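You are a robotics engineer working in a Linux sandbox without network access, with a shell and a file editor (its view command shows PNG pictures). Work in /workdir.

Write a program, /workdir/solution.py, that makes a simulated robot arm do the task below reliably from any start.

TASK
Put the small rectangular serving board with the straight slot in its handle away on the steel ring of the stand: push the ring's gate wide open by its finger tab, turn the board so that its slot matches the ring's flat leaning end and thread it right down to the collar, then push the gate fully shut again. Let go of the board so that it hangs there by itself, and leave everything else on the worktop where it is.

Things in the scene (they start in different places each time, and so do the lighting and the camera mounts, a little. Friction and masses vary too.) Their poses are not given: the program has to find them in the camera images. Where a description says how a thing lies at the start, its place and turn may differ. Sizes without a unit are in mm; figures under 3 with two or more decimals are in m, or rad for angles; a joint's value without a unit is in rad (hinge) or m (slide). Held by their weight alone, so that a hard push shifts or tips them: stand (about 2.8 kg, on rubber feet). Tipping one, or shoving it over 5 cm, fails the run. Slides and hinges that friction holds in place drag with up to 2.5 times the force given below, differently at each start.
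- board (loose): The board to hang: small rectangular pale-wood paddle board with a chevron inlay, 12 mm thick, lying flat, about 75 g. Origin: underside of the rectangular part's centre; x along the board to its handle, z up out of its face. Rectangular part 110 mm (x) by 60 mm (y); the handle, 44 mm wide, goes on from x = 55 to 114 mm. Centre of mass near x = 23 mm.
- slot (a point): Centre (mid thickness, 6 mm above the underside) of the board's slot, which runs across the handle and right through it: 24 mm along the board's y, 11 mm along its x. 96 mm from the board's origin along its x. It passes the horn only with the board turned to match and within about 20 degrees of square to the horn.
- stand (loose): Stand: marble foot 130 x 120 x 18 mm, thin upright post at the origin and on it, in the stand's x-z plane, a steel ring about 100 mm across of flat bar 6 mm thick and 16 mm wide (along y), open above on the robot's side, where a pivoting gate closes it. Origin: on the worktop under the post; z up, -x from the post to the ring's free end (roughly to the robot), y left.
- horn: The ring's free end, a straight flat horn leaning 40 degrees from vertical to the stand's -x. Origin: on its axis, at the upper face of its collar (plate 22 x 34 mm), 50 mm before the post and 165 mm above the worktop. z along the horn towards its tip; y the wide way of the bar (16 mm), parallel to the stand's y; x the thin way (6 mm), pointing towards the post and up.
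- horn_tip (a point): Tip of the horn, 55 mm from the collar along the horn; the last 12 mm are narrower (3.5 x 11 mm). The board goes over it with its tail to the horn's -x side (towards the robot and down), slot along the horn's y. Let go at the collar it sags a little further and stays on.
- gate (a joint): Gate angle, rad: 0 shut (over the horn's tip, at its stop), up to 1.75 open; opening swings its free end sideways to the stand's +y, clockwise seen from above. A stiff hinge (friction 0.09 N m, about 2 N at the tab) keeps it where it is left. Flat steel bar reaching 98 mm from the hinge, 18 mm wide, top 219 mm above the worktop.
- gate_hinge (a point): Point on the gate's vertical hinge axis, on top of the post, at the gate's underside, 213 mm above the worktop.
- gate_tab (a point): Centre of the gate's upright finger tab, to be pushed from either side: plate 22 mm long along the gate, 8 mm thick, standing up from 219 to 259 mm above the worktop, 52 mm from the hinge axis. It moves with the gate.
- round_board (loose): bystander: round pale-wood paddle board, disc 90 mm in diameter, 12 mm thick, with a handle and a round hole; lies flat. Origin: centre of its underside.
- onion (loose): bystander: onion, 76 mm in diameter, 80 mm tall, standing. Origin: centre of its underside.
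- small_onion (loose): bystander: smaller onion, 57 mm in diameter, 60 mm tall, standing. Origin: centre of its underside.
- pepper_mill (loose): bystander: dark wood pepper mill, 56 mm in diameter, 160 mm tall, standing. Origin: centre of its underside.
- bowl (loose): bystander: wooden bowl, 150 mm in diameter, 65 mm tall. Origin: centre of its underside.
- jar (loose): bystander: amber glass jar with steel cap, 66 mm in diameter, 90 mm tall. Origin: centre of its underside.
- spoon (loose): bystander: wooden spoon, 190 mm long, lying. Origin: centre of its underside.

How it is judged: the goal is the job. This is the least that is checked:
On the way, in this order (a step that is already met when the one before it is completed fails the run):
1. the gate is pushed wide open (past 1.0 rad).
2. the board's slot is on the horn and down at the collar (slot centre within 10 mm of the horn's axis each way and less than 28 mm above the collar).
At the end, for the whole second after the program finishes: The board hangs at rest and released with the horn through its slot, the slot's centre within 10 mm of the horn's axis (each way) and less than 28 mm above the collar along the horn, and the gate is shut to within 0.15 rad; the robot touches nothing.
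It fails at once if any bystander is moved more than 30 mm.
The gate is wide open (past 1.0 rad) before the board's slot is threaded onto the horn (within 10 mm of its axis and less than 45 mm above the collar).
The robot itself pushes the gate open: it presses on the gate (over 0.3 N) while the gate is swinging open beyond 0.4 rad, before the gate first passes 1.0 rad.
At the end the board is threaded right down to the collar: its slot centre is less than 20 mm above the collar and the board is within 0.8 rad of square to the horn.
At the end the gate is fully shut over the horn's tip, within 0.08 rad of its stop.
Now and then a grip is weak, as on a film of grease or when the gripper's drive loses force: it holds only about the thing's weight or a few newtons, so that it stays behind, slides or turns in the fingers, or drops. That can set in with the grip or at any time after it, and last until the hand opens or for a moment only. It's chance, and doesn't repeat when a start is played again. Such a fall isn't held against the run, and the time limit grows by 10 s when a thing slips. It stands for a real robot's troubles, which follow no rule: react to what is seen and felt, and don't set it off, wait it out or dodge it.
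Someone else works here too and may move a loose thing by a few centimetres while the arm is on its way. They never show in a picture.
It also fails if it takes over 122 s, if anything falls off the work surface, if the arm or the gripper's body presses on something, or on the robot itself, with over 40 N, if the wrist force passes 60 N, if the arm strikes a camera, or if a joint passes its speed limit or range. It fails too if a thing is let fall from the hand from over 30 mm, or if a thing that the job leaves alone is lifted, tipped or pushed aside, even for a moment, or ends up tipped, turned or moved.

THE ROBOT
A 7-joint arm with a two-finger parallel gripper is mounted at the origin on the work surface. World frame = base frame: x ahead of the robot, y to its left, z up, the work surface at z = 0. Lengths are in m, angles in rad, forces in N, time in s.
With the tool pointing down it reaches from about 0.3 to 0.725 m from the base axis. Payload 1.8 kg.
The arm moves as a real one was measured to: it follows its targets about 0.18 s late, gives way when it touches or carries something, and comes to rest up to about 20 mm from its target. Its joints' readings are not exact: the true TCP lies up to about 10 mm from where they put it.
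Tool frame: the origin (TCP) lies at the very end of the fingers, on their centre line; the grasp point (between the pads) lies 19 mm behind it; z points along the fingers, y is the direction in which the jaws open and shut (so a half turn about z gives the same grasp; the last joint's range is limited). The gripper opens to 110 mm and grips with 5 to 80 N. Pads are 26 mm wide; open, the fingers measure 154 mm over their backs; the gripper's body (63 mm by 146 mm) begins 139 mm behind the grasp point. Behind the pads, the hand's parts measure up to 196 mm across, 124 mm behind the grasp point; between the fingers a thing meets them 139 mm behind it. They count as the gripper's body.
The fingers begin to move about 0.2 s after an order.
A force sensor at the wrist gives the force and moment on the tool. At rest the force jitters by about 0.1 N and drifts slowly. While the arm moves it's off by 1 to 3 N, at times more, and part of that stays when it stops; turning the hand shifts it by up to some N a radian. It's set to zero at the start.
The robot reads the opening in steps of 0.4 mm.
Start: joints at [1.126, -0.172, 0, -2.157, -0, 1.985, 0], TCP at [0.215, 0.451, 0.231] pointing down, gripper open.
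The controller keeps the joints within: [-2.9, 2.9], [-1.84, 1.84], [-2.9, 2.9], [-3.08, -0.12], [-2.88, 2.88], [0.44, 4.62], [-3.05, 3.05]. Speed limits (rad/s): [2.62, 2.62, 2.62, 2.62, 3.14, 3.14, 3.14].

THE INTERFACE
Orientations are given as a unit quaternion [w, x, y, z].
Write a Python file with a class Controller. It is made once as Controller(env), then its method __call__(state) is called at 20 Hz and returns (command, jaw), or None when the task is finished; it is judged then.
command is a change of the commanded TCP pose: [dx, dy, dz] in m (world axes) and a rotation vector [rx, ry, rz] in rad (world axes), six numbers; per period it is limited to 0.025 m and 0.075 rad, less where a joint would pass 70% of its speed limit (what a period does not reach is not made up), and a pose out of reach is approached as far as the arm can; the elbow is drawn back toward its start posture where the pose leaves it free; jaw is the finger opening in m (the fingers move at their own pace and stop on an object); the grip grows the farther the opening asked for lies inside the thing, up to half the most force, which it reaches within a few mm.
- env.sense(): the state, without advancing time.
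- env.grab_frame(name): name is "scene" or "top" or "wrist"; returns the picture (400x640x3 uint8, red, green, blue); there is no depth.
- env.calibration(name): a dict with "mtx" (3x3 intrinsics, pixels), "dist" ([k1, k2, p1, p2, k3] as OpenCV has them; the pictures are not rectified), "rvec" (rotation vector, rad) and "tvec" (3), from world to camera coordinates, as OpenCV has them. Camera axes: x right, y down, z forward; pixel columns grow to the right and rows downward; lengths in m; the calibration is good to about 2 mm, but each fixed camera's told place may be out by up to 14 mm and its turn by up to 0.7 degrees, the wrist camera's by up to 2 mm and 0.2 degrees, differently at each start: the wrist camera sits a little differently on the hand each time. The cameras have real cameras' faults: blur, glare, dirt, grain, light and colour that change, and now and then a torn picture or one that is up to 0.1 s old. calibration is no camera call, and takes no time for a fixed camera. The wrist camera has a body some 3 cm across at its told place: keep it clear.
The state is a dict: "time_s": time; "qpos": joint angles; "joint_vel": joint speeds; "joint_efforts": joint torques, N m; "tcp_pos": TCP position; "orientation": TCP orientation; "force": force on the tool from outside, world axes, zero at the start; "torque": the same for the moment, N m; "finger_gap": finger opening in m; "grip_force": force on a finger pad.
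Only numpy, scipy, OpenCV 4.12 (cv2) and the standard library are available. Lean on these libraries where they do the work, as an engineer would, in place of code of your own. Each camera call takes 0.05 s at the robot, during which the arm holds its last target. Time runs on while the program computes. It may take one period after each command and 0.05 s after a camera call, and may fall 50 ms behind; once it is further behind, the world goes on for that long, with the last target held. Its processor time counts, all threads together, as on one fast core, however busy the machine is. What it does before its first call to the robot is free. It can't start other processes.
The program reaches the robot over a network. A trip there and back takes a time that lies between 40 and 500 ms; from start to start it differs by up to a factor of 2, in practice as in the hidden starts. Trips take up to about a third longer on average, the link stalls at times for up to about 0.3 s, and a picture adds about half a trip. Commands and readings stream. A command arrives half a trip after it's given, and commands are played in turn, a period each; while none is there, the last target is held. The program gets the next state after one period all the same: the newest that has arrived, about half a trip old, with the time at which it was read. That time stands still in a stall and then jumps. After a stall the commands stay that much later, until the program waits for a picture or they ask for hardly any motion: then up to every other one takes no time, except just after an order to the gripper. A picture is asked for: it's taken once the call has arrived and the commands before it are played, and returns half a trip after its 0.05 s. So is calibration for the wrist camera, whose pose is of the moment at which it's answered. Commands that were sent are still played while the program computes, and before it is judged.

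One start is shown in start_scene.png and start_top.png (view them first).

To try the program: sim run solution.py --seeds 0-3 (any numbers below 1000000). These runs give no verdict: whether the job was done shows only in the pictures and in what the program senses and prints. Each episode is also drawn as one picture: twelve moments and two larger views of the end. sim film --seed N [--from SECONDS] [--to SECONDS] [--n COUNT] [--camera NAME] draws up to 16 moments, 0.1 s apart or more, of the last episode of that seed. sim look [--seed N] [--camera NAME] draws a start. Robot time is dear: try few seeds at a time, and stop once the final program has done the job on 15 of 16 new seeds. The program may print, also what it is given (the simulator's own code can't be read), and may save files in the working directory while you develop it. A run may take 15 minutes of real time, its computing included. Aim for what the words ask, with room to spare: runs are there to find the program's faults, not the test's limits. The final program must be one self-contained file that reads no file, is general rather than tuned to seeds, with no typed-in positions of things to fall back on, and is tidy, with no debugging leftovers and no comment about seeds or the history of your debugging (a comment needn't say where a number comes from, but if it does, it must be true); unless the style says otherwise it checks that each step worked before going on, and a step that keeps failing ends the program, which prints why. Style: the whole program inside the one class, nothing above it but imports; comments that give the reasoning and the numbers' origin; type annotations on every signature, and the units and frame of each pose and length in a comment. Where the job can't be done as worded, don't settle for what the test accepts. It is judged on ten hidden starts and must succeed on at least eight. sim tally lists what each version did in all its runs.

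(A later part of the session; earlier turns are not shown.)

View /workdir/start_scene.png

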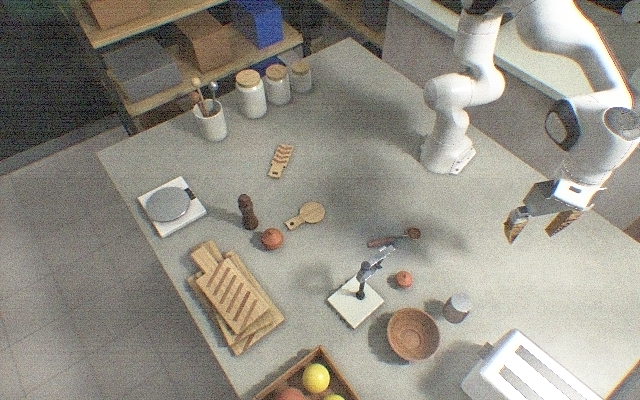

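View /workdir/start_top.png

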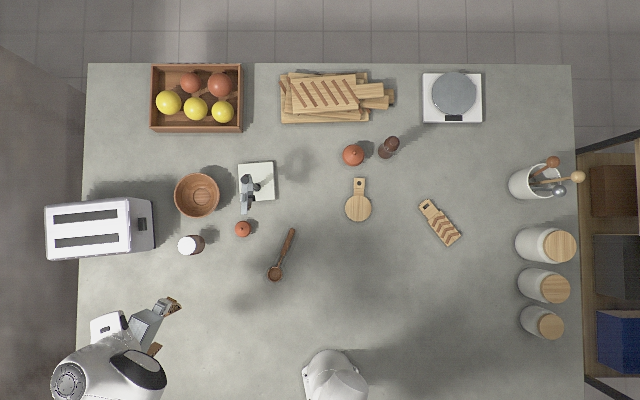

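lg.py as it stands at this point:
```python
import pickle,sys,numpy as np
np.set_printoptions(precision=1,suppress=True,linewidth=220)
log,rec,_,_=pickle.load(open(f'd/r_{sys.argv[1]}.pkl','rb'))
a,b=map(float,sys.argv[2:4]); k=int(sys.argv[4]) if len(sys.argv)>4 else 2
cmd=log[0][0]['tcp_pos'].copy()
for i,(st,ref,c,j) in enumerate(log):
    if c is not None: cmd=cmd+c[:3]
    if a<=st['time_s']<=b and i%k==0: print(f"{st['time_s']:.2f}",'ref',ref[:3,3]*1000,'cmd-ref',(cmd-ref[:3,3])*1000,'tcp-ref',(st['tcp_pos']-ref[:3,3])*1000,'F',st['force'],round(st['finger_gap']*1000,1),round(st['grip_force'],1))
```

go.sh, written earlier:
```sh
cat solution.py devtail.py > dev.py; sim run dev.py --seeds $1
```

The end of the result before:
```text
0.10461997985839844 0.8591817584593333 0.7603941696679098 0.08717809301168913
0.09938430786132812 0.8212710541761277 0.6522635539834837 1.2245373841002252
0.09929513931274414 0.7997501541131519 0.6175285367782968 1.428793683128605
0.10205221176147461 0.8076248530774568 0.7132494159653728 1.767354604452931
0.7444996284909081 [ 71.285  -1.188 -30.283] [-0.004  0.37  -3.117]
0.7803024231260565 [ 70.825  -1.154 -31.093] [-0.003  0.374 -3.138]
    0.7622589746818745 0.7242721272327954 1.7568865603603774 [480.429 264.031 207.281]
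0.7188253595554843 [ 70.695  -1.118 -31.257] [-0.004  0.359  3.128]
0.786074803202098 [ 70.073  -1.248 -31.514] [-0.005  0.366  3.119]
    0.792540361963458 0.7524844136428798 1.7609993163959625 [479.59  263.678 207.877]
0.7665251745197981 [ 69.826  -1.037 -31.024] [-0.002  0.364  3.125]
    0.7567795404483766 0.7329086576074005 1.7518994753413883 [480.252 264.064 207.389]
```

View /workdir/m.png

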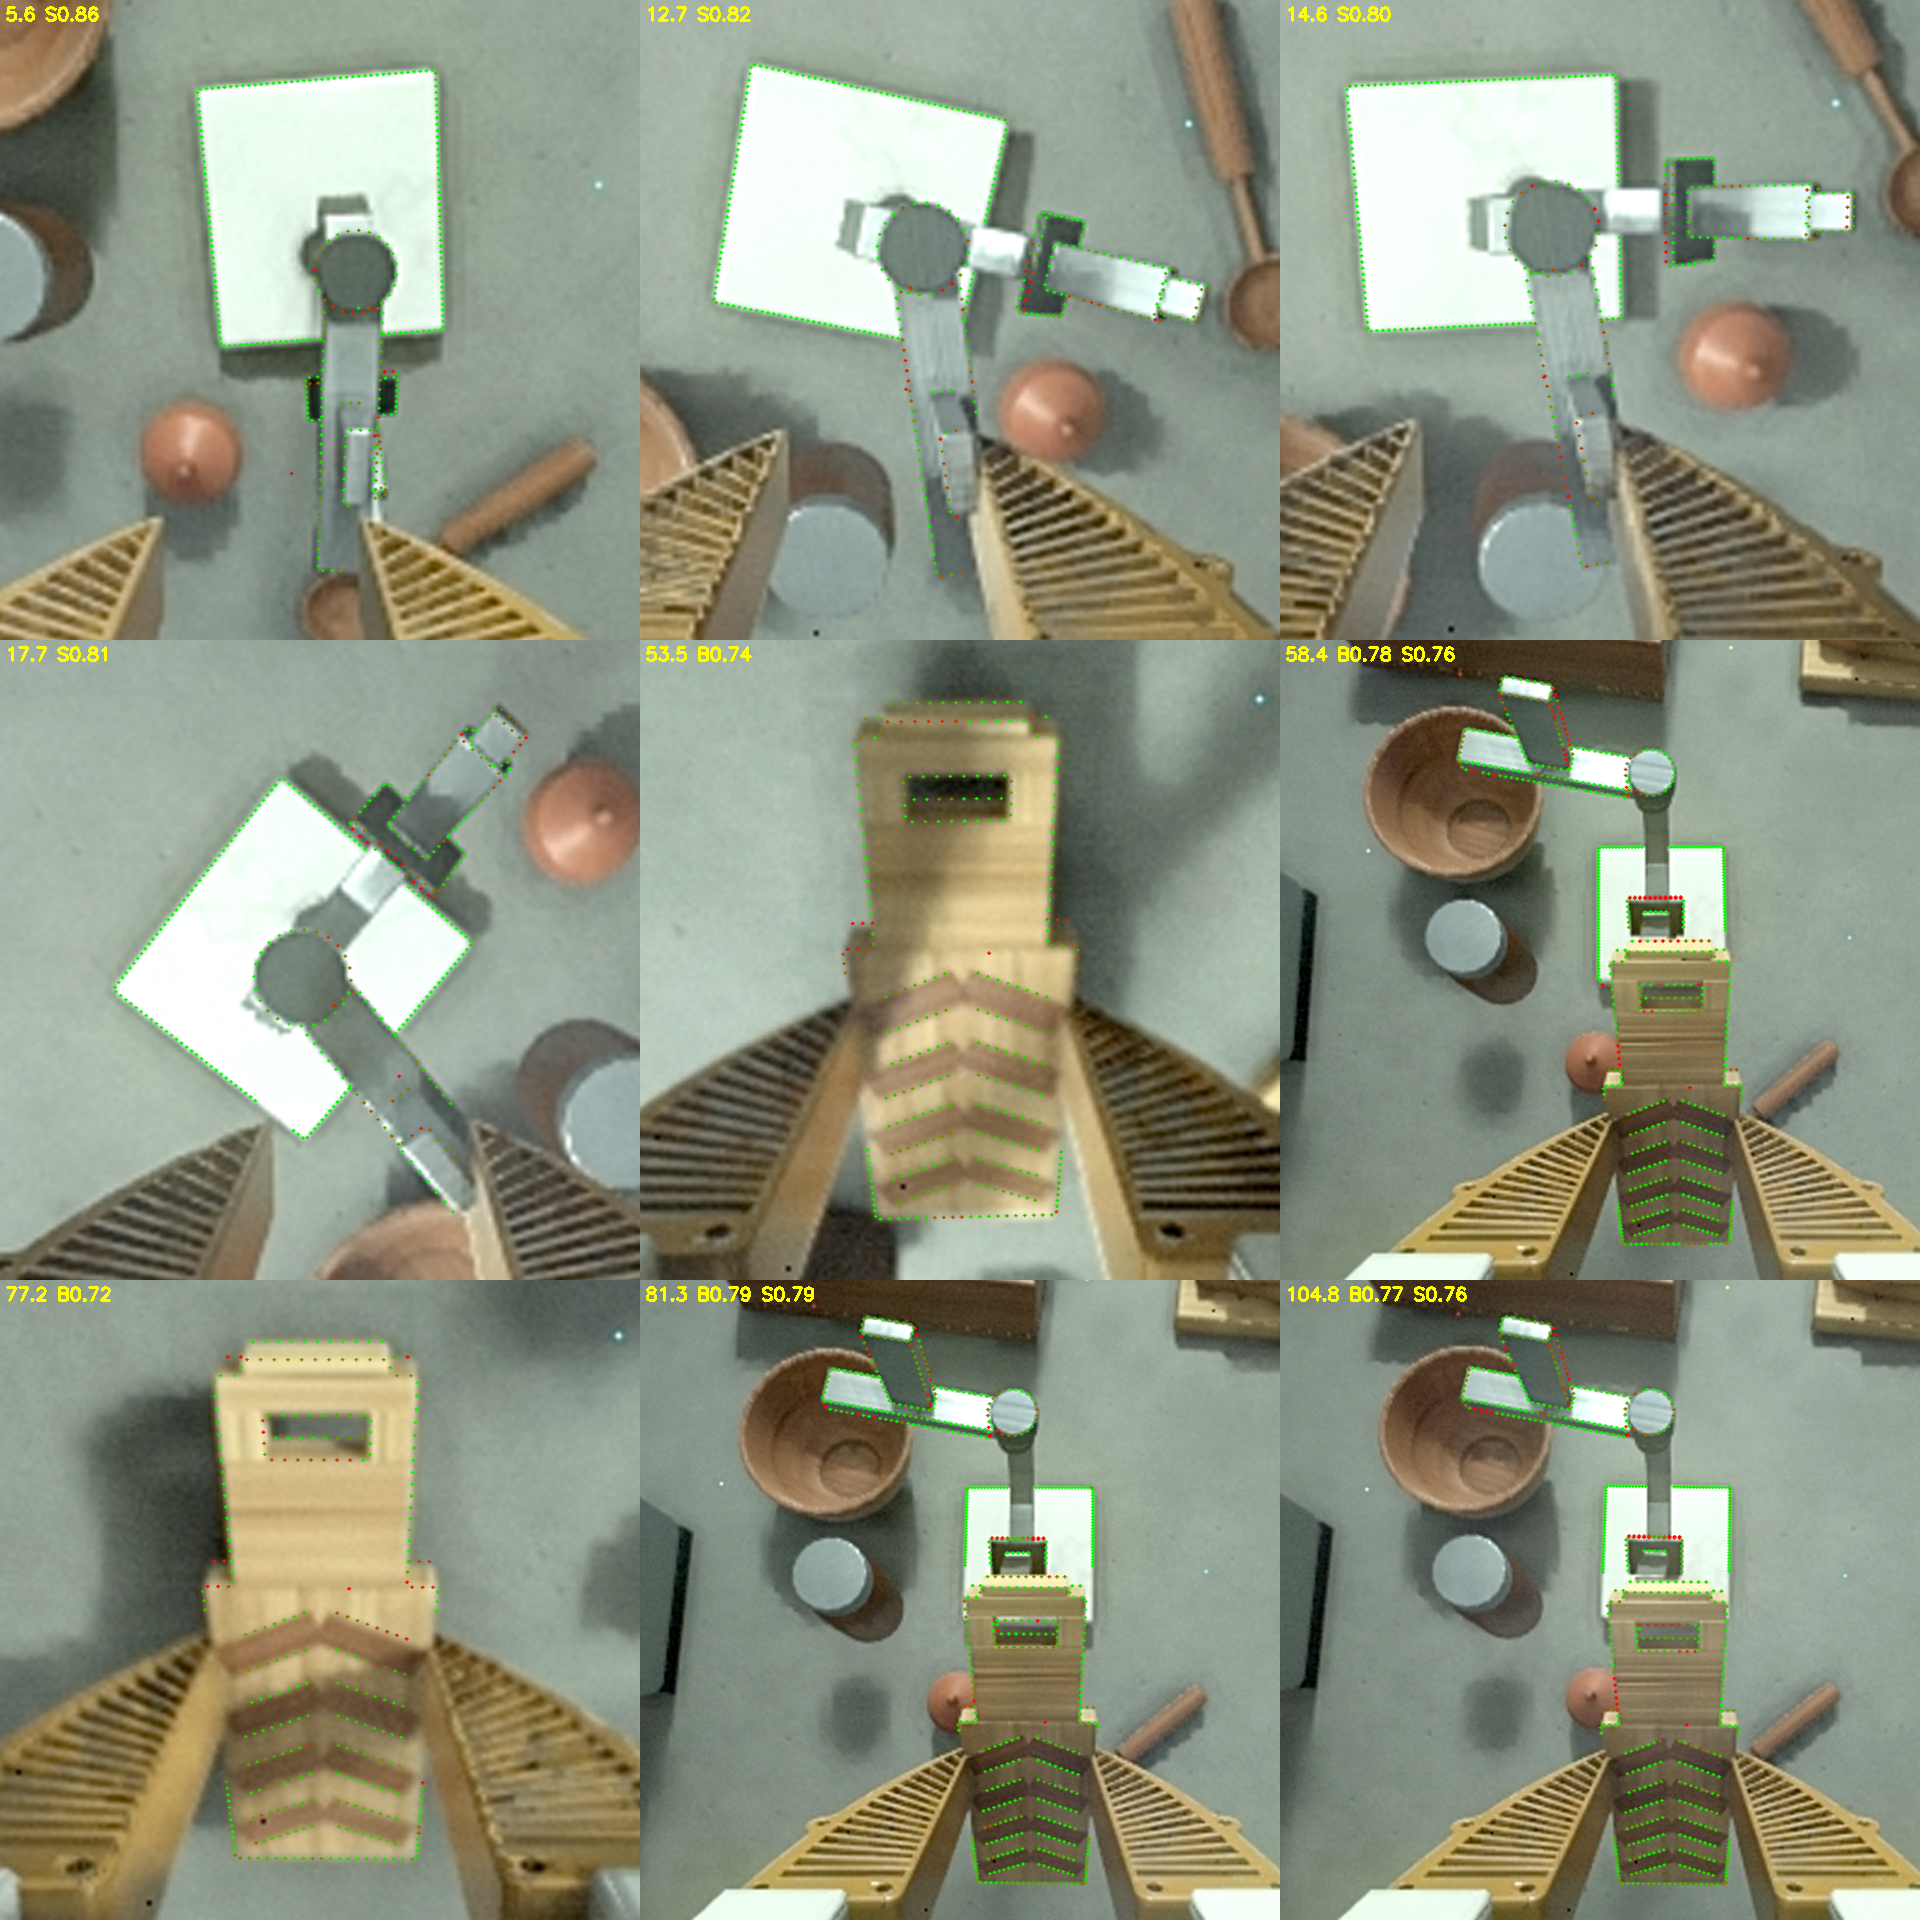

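```bash
cd /workdir; sh go.sh 1
```

```text
seed 1: ran (68.26 s, 2.47 s of it while the program computed)
  peaks (forces smoothed over 0.04 s; joint_speed as a share of its limit): {'wrist_N': 5.96, 'joint_speed': 0.4}
  printed:
    lag 8
    0.7 survey stand [0.5371 0.2855] 0.28 0.08 board [ 0.5559 -0.2175] -2.21 mills [ 0.6819 -0.165   0.6644 -0.06    0.8044 -0.0005]
    5.8 stand S0.86x1 tip [472.7 238.4 204.9] [ 0.271 -0.015 -0.015] gate 0.087
    9.3 feel False from 7.8 err0 [-1.8 -0.4  1.6] tcp [491.6 250.1 231.6] Fmax 1.0 Fend [-0.3  0.2 -0.1]
    13.6 stand S0.82x1 tip [473.8 238.8 205. ] [ 0.272 -0.017 -0.014] gate 1.174
    15.6 stand S0.80x1 tip [473.8 238.2 204.9] [ 0.272 -0.019 -0.015] gate 1.415
    16.7 grasp True x 0.018 lean 0.35 flip False clear 0.097 tips 0.047 [ 0.49 -1.61]
    20.6 lying B0.82x1 [ 565.8 -250.2   -3.8] [-2.21  0.    0.  ]
    20.6 grasp True x 0.018 lean 0.35 flip False clear 0.117 tips 0.045 [ 0.52 -1.57]
    24.1 lying B0.75x1 [ 564.8 -247.4   -2.2] [-2.207  0.     0.   ]
    28.5 feel True from 26.4 err0 [-1.5  1.5  0.4] tcp [ 555.  -262.3    1.8] Fmax 4.7 Fend [-0.9  0.3  4.1]
    31.0 picked True B0.73x1 gap 0.0573 grip 40.0 [ 71.6  -1.  -28.7] [-0.002  0.368 -3.13 ]
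    35.5 stand S0.85x1 B0.80x1 tip [471.9 245.  207.8] [ 0.284 -0.003 -0.013] gate 1.421 slot [  6.3  -5.1 124.9] inhand [ 71.2  -1.  -30.1] [-0.     0.376 -3.139]
    37.2 stand S0.81x1 B0.78x1 tip [470.8 245.5 208.2] [ 0.285 -0.002 -0.012] gate 1.424 slot [-13.3   0.2  81.9] inhand [ 71.2  -0.9 -30.2] [ 0.     0.375 -3.139]
    45.9 feel True from 40.9 err0 [-1.3 -0.9 -0.5] tcp [447.4 236.1 118.3] Fmax 4.4 Fend [-2.9 -1.8  2.4]
    46.6 stand S0.77x1 B0.73x1 tip [470.  246.  206.9] [ 0.28  -0.002 -0.013] gate 1.417 slot [ 0.9 -0.9  8.3] inhand [ 69.3  -0.9 -32.9] [-0.001  0.429 -3.141]
    49.8 hangs True B0.76x9 [-2.6 -2.2  8.8] [-0.005 -0.39   0.001]
    54.3 stand S0.85x1 tip [474.7 238.3 204.4] [ 0.27  -0.017 -0.015] gate 1.427
    57.1 feel False from 55.5 err0 [-0.8 -2.1 -1.5] tcp [530.1 316.  225.8] Fmax 1.0 Fend [-0.7 -0.1 -0.4]
    61.5 stand S0.86x1 tip [470.9 238.2 204.2] [ 0.272 -0.016 -0.014] gate 0.334
    63.6 stand S0.91x1 tip [470.5 237.6 204. ] [ 0.273 -0.015 -0.016] gate 0.061
    65.2 stand S0.90x1 tip [470.4 237.5 203.9] [ 0.273 -0.015 -0.016] gate 0.005
    66.7 hangs False B0.24x9 P0.33x9 [ -64.    10.2 -151.2] [0.03  0.713 0.036]
    Stopped: the board is not seen at the collar after the gate was shut.
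    saved 537_556 maxq7 1.93 q4 -2.78 -1.58
seed 1 drawn, picture: /workdir/pics/film_5_1.png
1 run
```

View /workdir/pics/film_5_1.png

```bash
cd /workdir; python3 vw.py 537_556 37.2 46.6 49.8 61.5 65.2 66.7; python3 lg.py 537_556 37 47 3;python3 lg.py 537_556 57 65.5 4
```

View /workdir/m.png

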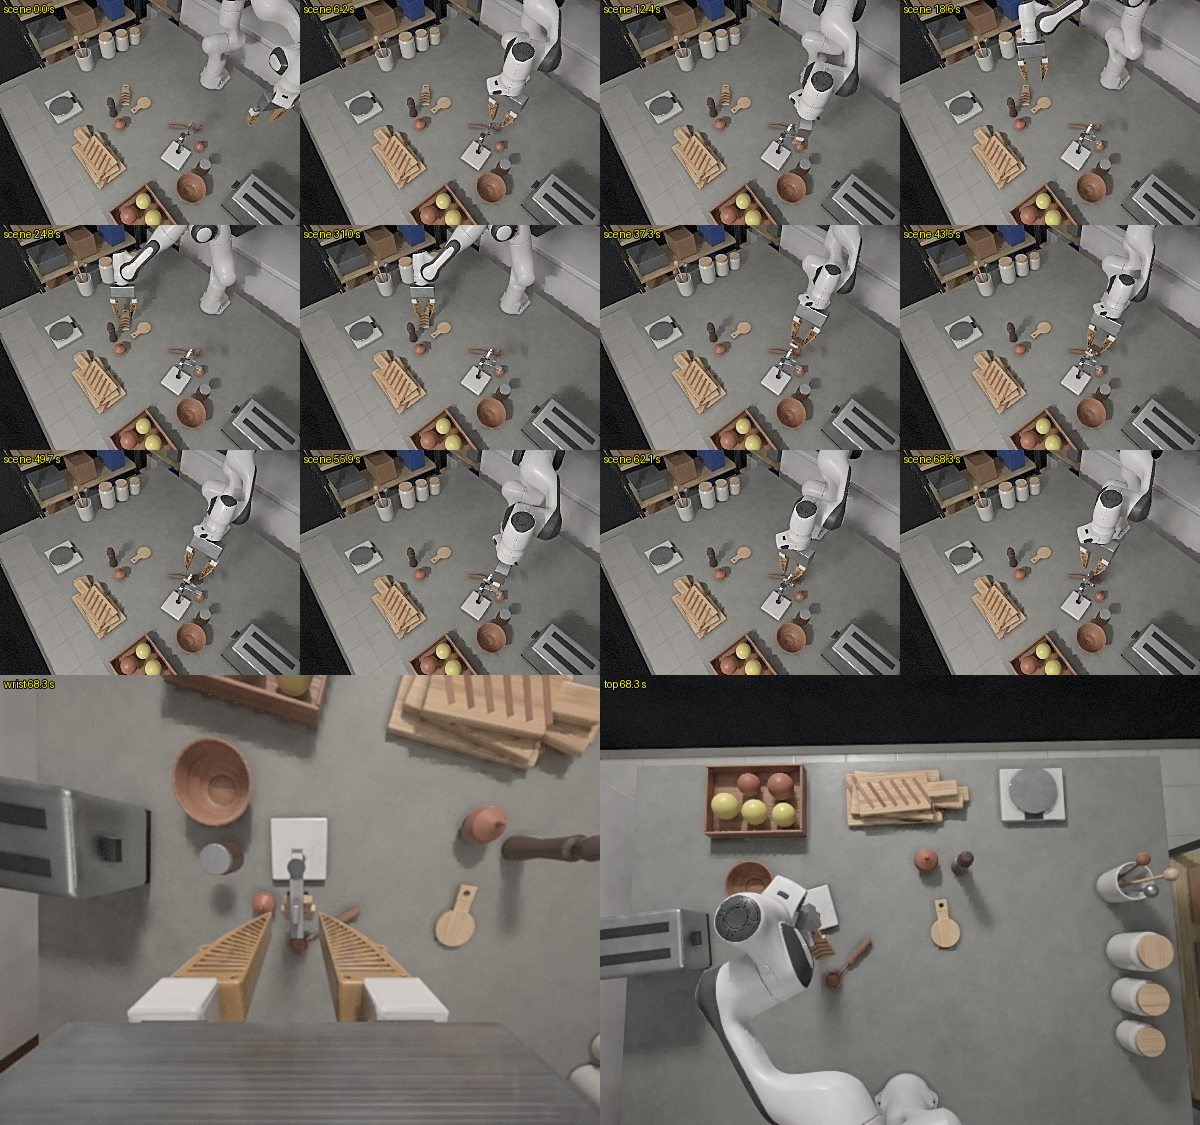

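```text
37.50 ref [400.9 223.2 166.5] cmd-ref [6.2 3.6 6.5] tcp-ref [-11.7  -3.3   2.7] F [-0.1  0.2 -0.8] 57.3 40.0
37.65 ref [407.6 225.5 166.8] cmd-ref [6.5 3.5 5.5] tcp-ref [-18.4  -5.6   2.4] F [-0.1 -0.  -0.9] 57.3 40.0
37.80 ref [407.6 225.5 166.8] cmd-ref [6.5 3.7 4.6] tcp-ref [-16.2  -5.8   2.8] F [-0.7  0.1 -0.5] 57.3 40.0
37.95 ref [407.6 225.5 166.8] cmd-ref [6.5 3.9 3.1] tcp-ref [-9.6 -4.2  2.8] F [-0.8  0.3 -0.3] 57.3 40.0
38.10 ref [407.6 225.5 166.8] cmd-ref [6.5 4.  2.7] tcp-ref [-3.7 -2.1  1.3] F [ 0.1  0.  -0.6] 57.3 40.0
38.25 ref [407.6 225.5 166.8] cmd-ref [7.7 4.6 4.1] tcp-ref [-1.6 -1.5 -1. ] F [ 0.6  0.  -0.7] 57.3 40.0
38.40 ref [407.6 225.5 166.8] cmd-ref [8.1 5.2 5.5] tcp-ref [-1.4 -1.5 -2.7] F [ 0.1 -0.5 -0.9] 57.3 40.0
38.55 ref [407.6 225.5 166.8] cmd-ref [8.3 5.4 6.3] tcp-ref [-1.4 -1.3 -2.7] F [ 0.   0.1 -1.2] 57.3 40.0
38.70 ref [407.6 225.5 166.8] cmd-ref [8.2 5.3 6.1] tcp-ref [-0.2 -0.4 -1.2] F [-0.3  0.2 -0.3] 57.3 40.0
38.85 ref [407.6 225.5 166.8] cmd-ref [7.8 4.9 5.4] tcp-ref [0.9 0.6 0.5] F [ 0.3 -0.2 -0.6] 57.3 40.0
39.00 ref [407.6 225.5 166.8] cmd-ref [7.2 4.4 4.8] tcp-ref [1.4 1.1 1.3] F [ 0.1  0.2 -0.5] 57.3 40.0
39.14 ref [407.6 225.5 166.8] cmd-ref [6.9 4.2 4.4] tcp-ref [1.4 1.  1.2] F [-0.3  0.1 -0.5] 57.3 40.0
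39.30 ref [407.6 225.5 166.8] cmd-ref [6.6 4.  4.2] tcp-ref [1.4 0.9 0.8] F [-0.3  0.2 -0.4] 57.3 40.0
39.45 ref [407.6 225.5 166.8] cmd-ref [6.2 3.8 4.1] tcp-ref [1.3 0.7 0.4] F [-0.5  0.2 -0.7] 57.3 40.0
39.60 ref [407.6 225.5 166.8] cmd-ref [5.8 3.6 4. ] tcp-ref [1.2 0.7 0.1] F [-0.3 -0.2 -0.5] 57.3 40.0
39.75 ref [407.6 225.5 166.8] cmd-ref [5.5 3.3 4. ] tcp-ref [1.2 0.7 0.1] F [-0.3  0.1 -0.7] 57.3 40.0
39.85 ref [407.6 225.5 166.8] cmd-ref [5.1 3.1 3.8] tcp-ref [1.2 0.8 0.1] F [-0.2  0.3 -0.8] 57.3 40.0
40.05 ref [407.6 225.5 166.8] cmd-ref [4.8 2.8 3.7] tcp-ref [1.2 0.9 0.2] F [-0.4  0.2 -0.6] 57.3 40.0
40.20 ref [407.6 225.5 166.8] cmd-ref [4.4 2.5 3.5] tcp-ref [1.2 0.9 0.2] F [-0.3  0.3 -0.7] 57.3 40.0
40.35 ref [407.6 225.5 166.8] cmd-ref [4.1 2.2 3.4] tcp-ref [1.2 0.9 0.3] F [-0.5  0.  -0.6] 57.3 40.0
40.50 ref [407.6 225.5 166.8] cmd-ref [3.7 2.  3.2] tcp-ref [1.2 0.9 0.3] F [-0.3  0.2 -0.5] 57.3 40.0
40.65 ref [407.6 225.5 166.8] cmd-ref [3.3 1.7 3. ] tcp-ref [1.3 0.9 0.4] F [-0.6  0.3 -0.6] 57.3 40.0
40.80 ref [407.6 225.5 166.8] cmd-ref [3.3 1.7 3. ] tcp-ref [1.3 0.9 0.4] F [-0.4  0.2 -0.6] 57.3 40.0
40.95 ref [408.6 225.7 165.6] cmd-ref [2.9 1.4 2.7] tcp-ref [0.3 0.6 1.7] F [-0.5 -0.1 -0.5] 57.3 40.0
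41.10 ref [410.1 226.2 163.7] cmd-ref [2.3 1.  2.3] tcp-ref [-1.1  0.2  3.6] F [-0.4  0.2 -0.7] 57.3 40.0
41.25 ref [411.6 226.6 161.9] cmd-ref [2.  0.8 2. ] tcp-ref [-2.6 -0.2  5.4] F [-0.2  0.4 -0.4] 57.3 40.0
41.40 ref [413.1 227.  160.1] cmd-ref [1.9 0.7 1.8] tcp-ref [-4.1 -0.9  6.7] F [-0.8  0.2 -0.3] 57.3 40.0
41.54 ref [414.5 227.4 158.2] cmd-ref [2.1 1.2 2.1] tcp-ref [-5.9 -2.2  6.6] F [-0.6  0.3 -0.1] 57.3 40.0
41.70 ref [416.  227.8 156.4] cmd-ref [3.2 2.2 3.1] tcp-ref [-7.9 -3.7  5.5] F [-0.5  0.2 -0.5] 57.3 40.0
41.85 ref [417.5 228.2 154.6] cmd-ref [4.5 3.4 4.4] tcp-ref [-9.3 -4.7  4.8] F [-0.3 -0.  -0.7] 57.3 40.0
42.00 ref [419.  228.6 152.8] cmd-ref [5.6 4.2 5.4] tcp-ref [-9.7 -4.6  4.7] F [ 0.   0.4 -0.1] 57.3 40.0
42.15 ref [420.5 229.  150.9] cmd-ref [6.7 4.8 6.4] tcp-ref [-9.9 -4.3  4.9] F [-0.2  0.2 -0.2] 57.3 40.0
42.29 ref [422.  229.5 149.1] cmd-ref [7.8 5.3 7.3] tcp-ref [-9.9 -3.8  5.5] F [-0.4 -0.2 -0.3] 57.3 40.0
42.45 ref [423.4 229.9 147.3] cmd-ref [8.3 5.4 7.7] tcp-ref [-8.8 -2.7  6.6] F [-0.3  0.1 -0.4] 57.3 40.0
42.60 ref [424.9 230.3 145.5] cmd-ref [8.3 5.1 7.5] tcp-ref [-7.8 -1.8  7.7] F [-0.5  0.2 -0.7] 57.3 40.0
42.75 ref [426.4 230.7 143.6] cmd-ref [8.1 4.7 7.2] tcp-ref [-6.8 -1.1  8.6] F [-0.4 -0.1 -0.7] 57.3 40.0
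42.90 ref [427.9 231.1 141.8] cmd-ref [7.9 4.3 6.9] tcp-ref [-6.3 -0.7  9. ] F [-0.5  0.1 -1. ] 57.3 40.0
43.05 ref [429.4 231.5 140. ] cmd-ref [7.9 3.9 6.7] tcp-ref [-6.3 -0.7  8.8] F [-0.4 -0.2 -0.5] 57.3 40.0
43.20 ref [430.8 231.9 138.2] cmd-ref [7.9 3.5 6.5] tcp-ref [-6.4 -0.7  8.7] F [-0.2  0.5 -0.8] 57.3 40.0
43.34 ref [432.3 232.3 136.3] cmd-ref [7.9 3.2 6.4] tcp-ref [-6.7 -0.9  8.6] F [-0.4  0.3 -0.7] 57.3 40.0
43.50 ref [433.8 232.7 134.5] cmd-ref [8.2 3.  6.5] tcp-ref [-7.  -1.   8.2] F [ 0.3 -0.  -0.5] 57.3 40.0
43.65 ref [435.3 233.1 132.7] cmd-ref [8.4 2.7 6.6] tcp-ref [-7.3 -1.   8.1] F [ 0.1 -0.1 -0.6] 57.3 40.0
43.80 ref [436.8 233.6 130.8] cmd-ref [8.7 2.4 6.6] tcp-ref [-7.5 -1.   8.1] F [-0.1 -0.2 -0.6] 57.3 40.0
43.95 ref [438.3 234.  129. ] cmd-ref [9.  2.1 6.7] tcp-ref [-7.6 -1.   8.1] F [-0.  -0.3 -0.5] 57.3 40.0
44.10 ref [439.7 234.4 127.2] cmd-ref [9.2 1.7 6.8] tcp-ref [-7.6 -0.9  8.2] F [-0.3 -0.3 -0.4] 57.3 40.0
44.25 ref [441.2 234.8 125.4] cmd-ref [9.4 1.3 6.7] tcp-ref [-7.5 -0.8  8.4] F [-0.4  0.2 -1. ] 57.3 40.0
44.40 ref [442.7 235.2 123.5] cmd-ref [9.6 0.9 6.7] tcp-ref [-7.5 -0.7  8.5] F [-0.6  0.4 -0.5] 57.3 40.0
44.55 ref [444.2 235.6 121.7] cmd-ref [9.8 0.5 6.7] tcp-ref [-7.4 -0.7  8.6] F [ 0.1 -0.1 -0.9] 57.3 40.0
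44.70 ref [445.7 236.  119.9] cmd-ref [9.9 0.2 6.6] tcp-ref [-7.3 -0.9  8.6] F [-0.3  0.  -1.3] 57.3 40.0
44.85 ref [447.1 236.4 118.1] cmd-ref [10.   0.1  6.6] tcp-ref [-7.1 -1.3  8.6] F [-0.1 -0.5 -0.7] 57.3 40.0
45.00 ref [448.6 236.9 116.2] cmd-ref [10.   0.2  6.5] tcp-ref [-6.9 -1.8  8.6] F [ 0.1 -0.1 -0.8] 57.3 40.0
45.15 ref [450.1 237.3 114.4] cmd-ref [9.9 0.4 6.4] tcp-ref [-6.7 -2.2  8.6] F [-0.5 -0.1 -0.5] 57.3 40.0
45.30 ref [451.6 237.7 112.6] cmd-ref [9.9 0.6 6.3] tcp-ref [-6.7 -2.4  8.6] F [-0.5  0.2  0.1] 57.3 40.0
45.45 ref [447.1 236.4 118.1] cmd-ref [9.8 0.6 6.3] tcp-ref [-1.4 -0.9  2. ] F [-2.1 -0.7  1.4] 57.3 40.0
45.60 ref [447.1 236.4 118.1] cmd-ref [9.8 0.6 6.3] tcp-ref [-0.9 -0.7  1.4] F [-2.6 -0.9  1.6] 57.3 40.0
45.75 ref [447.1 236.4 118.1] cmd-ref [9.8 0.6 6.3] tcp-ref [-0.  -0.4  0.2] F [-2.6 -1.3  1.8] 57.3 40.0
45.90 ref [447.1 236.4 118.1] cmd-ref [9.8 0.6 6.3] tcp-ref [ 0.3 -0.2  0.3] F [-3.  -0.8  1.9] 57.3 40.0
46.05 ref [447.1 236.4 118.1] cmd-ref [9.8 0.6 6.3] tcp-ref [ 0.4 -0.2  0.4] F [-3.3 -0.8  2. ] 57.3 40.0
46.20 ref [447.1 236.4 118.1] cmd-ref [9.8 0.6 6.3] tcp-ref [ 0.4 -0.2  0.4] F [-3.3 -0.9  1.7] 57.3 40.0
46.77 ref [447.1 236.4 118.1] cmd-ref [9.8 0.6 6.3] tcp-ref [ 0.4 -0.2  0.4] F [-3.3 -0.9  1.7] 57.3 40.0
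46.92 ref [447.1 236.4 118.1] cmd-ref [9.8 0.6 6.3] tcp-ref [ 0.4 -0.2  0.4] F [-3.3 -0.9  1.8] 57.3 40.0
57.06 ref [530.7 316.3 229.7] cmd-ref [-4.2  3.4  2.8] tcp-ref [-0.6 -0.3 -3.9] F [-0.3  0.5  0.1] 50.0 0.0
57.25 ref [518.2 310.2 229.5] cmd-ref [-3.2  3.9  5.2] tcp-ref [11.9  5.7 -3. ] F [-0.5  0.7 -0. ] 50.0 0.0
57.46 ref [514.9 308.6 229.5] cmd-ref [-3.2  4.   5.1] tcp-ref [15.   7.3 -1.8] F [-0.2  1.   0.2] 50.0 0.0
57.66 ref [513.8 307.6 229.5] cmd-ref [-3.2  3.9  5.4] tcp-ref [ 9.5  5.3 -0.3] F [-0.   0.2  0.1] 50.0 0.0
57.86 ref [511.7 305.5 229.5] cmd-ref [-3.1  3.7  4.3] tcp-ref [4.1 3.9 1.9] F [-0.4  0.8  0.6] 50.0 0.0
58.06 ref [508.7 302.3 229.5] cmd-ref [-2.9  3.4  2.9] tcp-ref [4.6 5.9 2.2] F [-1.   0.7  0.9] 50.0 0.0
58.26 ref [505.3 298.  229.5] cmd-ref [-2.7  3.2  3.3] tcp-ref [6.7 8.7 0.5] F [-0.7  1.1  0. ] 50.0 0.0
58.46 ref [501.8 292.4 229.5] cmd-ref [-3.1  3.5  3.6] tcp-ref [10.1 12.4 -0.2] F [0.5 0.7 0.5] 50.0 0.8
58.66 ref [498.6 285.9 229.5] cmd-ref [-4.5  4.5  3.5] tcp-ref [14.1 17.1 -0.3] F [ 3.   1.4 -0.2] 50.0 1.7
58.86 ref [496.  278.5 229.5] cmd-ref [-6.4  5.6  3.8] tcp-ref [15.1 21.4 -0.4] F [ 3.3  2.3 -1.1] 50.0 1.7
59.06 ref [494.3 270.6 229.5] cmd-ref [-7.8  6.3  3.9] tcp-ref [12.4 24.1 -0.3] F [ 2.5  1.7 -1.2] 50.0 1.7
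59.26 ref [493.6 262.6 229.5] cmd-ref [-9.1  6.6  4. ] tcp-ref [ 8.7 25.8 -0.3] F [ 2.8  2.4 -0.9] 50.0 1.6
59.46 ref [493.9 254.9 229.5] cmd-ref [-10.4   6.9   4.2] tcp-ref [ 5.2 26.7 -0.3] F [ 2.7  1.7 -1.4] 50.0 1.6
59.66 ref [495.  247.8 229.5] cmd-ref [-11.6   6.9   4.3] tcp-ref [ 1.8 26.6 -0.3] F [ 2.6  3.1 -1.4] 50.0 1.6
59.86 ref [496.6 241.7 229.5] cmd-ref [-12.8   6.8   4.4] tcp-ref [-1.1 25.7 -0.3] F [ 2.8  2.5 -1.6] 50.0 1.5
60.06 ref [498.4 236.8 229.5] cmd-ref [-14.    6.6   4.4] tcp-ref [-3.6 24.4 -0.1] F [ 2.   2.2 -1.2] 50.0 1.5
60.26 ref [500.1 233.2 229.5] cmd-ref [-14.9   6.3   4.2] tcp-ref [-5.5 22.9  0.3] F [ 2.   3.2 -0.7] 50.0 1.5
60.46 ref [501.3 230.9 229.5] cmd-ref [-15.6   5.9   3.9] tcp-ref [-6.7 20.7  0.6] F [ 1.4  2.5 -1.2] 50.0 1.5
60.65 ref [501.9 229.9 229.5] cmd-ref [-16.2   5.4   3.5] tcp-ref [-7.  18.1  0.8] F [ 2.   3.6 -0.7] 50.0 1.4
60.86 ref [501.9 229.8 229.5] cmd-ref [-16.3   5.2   3.4] tcp-ref [-6.9 15.3  0.9] F [ 1.6  3.1 -0.2] 50.0 1.4
61.05 ref [501.9 229.8 229.5] cmd-ref [-16.3   5.2   3.4] tcp-ref [-7.4 13.8  1. ] F [ 1.2  3.2 -0. ] 50.0 1.4
61.66 ref [502.2 229.3 229.5] cmd-ref [-16.3   5.2   3.4] tcp-ref [-8.4 13.6  1.2] F [ 1.   3.1 -0.2] 50.0 1.4
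61.87 ref [503.8 226.9 229.5] cmd-ref [-16.3   5.2   3.4] tcp-ref [-10.   16.    1.2] F [ 1.2  3.  -0.2] 50.0 1.4
62.06 ref [506.6 223.3 229.5] cmd-ref [-16.3   5.2   3.4] tcp-ref [-12.5  19.2   1.2] F [ 1.3  3.1 -0.4] 50.0 1.4
62.26 ref [509.9 219.5 229.5] cmd-ref [-16.3   5.2   3.4] tcp-ref [-15.   21.1   1.2] F [ 1.1  3.4 -0.1] 50.0 1.4
62.46 ref [513.2 216.4 229.5] cmd-ref [-16.3   5.2   3.4] tcp-ref [-16.8  21.1   1.2] F [ 1.2  3.8 -0.7] 50.0 1.4
62.66 ref [515.4 214.5 229.5] cmd-ref [-16.3   5.2   3.4] tcp-ref [-17.1  19.    1.2] F [ 1.   3.7 -0.8] 50.0 1.4
62.86 ref [515.9 214.1 229.5] cmd-ref [-16.3   5.2   3.4] tcp-ref [-16.   16.    1.2] F [0.4 3.8 0. ] 50.0 1.4
63.06 ref [515.9 214.1 229.5] cmd-ref [-16.3   5.2   3.4] tcp-ref [-15.1  14.    1.2] F [0.  3.4 0.1] 50.0 1.4
63.26 ref [516.  214.  229.5] cmd-ref [-16.3   5.2   3.4] tcp-ref [-14.8  13.2   1.2] F [0.7 3.6 0.4] 50.0 1.4
63.89 ref [516.9 213.3 229.5] cmd-ref [-16.3   5.2   3.4] tcp-ref [-15.5  13.6   1.2] F [ 0.6  3.6 -0.1] 50.0 1.4
64.08 ref [518.5 212.2 229.5] cmd-ref [-16.3   5.2   3.4] tcp-ref [-17.1  14.7   1.2] F [ 0.8  3.3 -0.1] 50.0 1.3
64.28 ref [519.7 211.4 229.5] cmd-ref [-16.3   5.2   3.4] tcp-ref [-18.   14.8   1.2] F [0.1 3.3 0.4] 50.0 1.4
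64.48 ref [519.8 211.3 229.5] cmd-ref [-16.3   5.2   3.4] tcp-ref [-17.5  13.5   1.2] F [0.3 3.4 0.8] 50.0 1.4
64.68 ref [519.8 211.3 229.5] cmd-ref [-16.3   5.2   3.4] tcp-ref [-16.9  12.3   1.2] F [0.6 4.3 0.2] 50.0 1.5
65.29 ref [518.6 212.9 229.4] cmd-ref [-10.3  -0.8   2.7] tcp-ref [-15.5  10.7   1.2] F [0.3 4.1 0.2] 50.0 1.5
65.49 ref [509.9 224.3 229.3] cmd-ref [-0.4 -7.1  2.1] tcp-ref [-6.8 -0.8  1.3] F [0.3 4.2 0.2] 50.0 1.5
```

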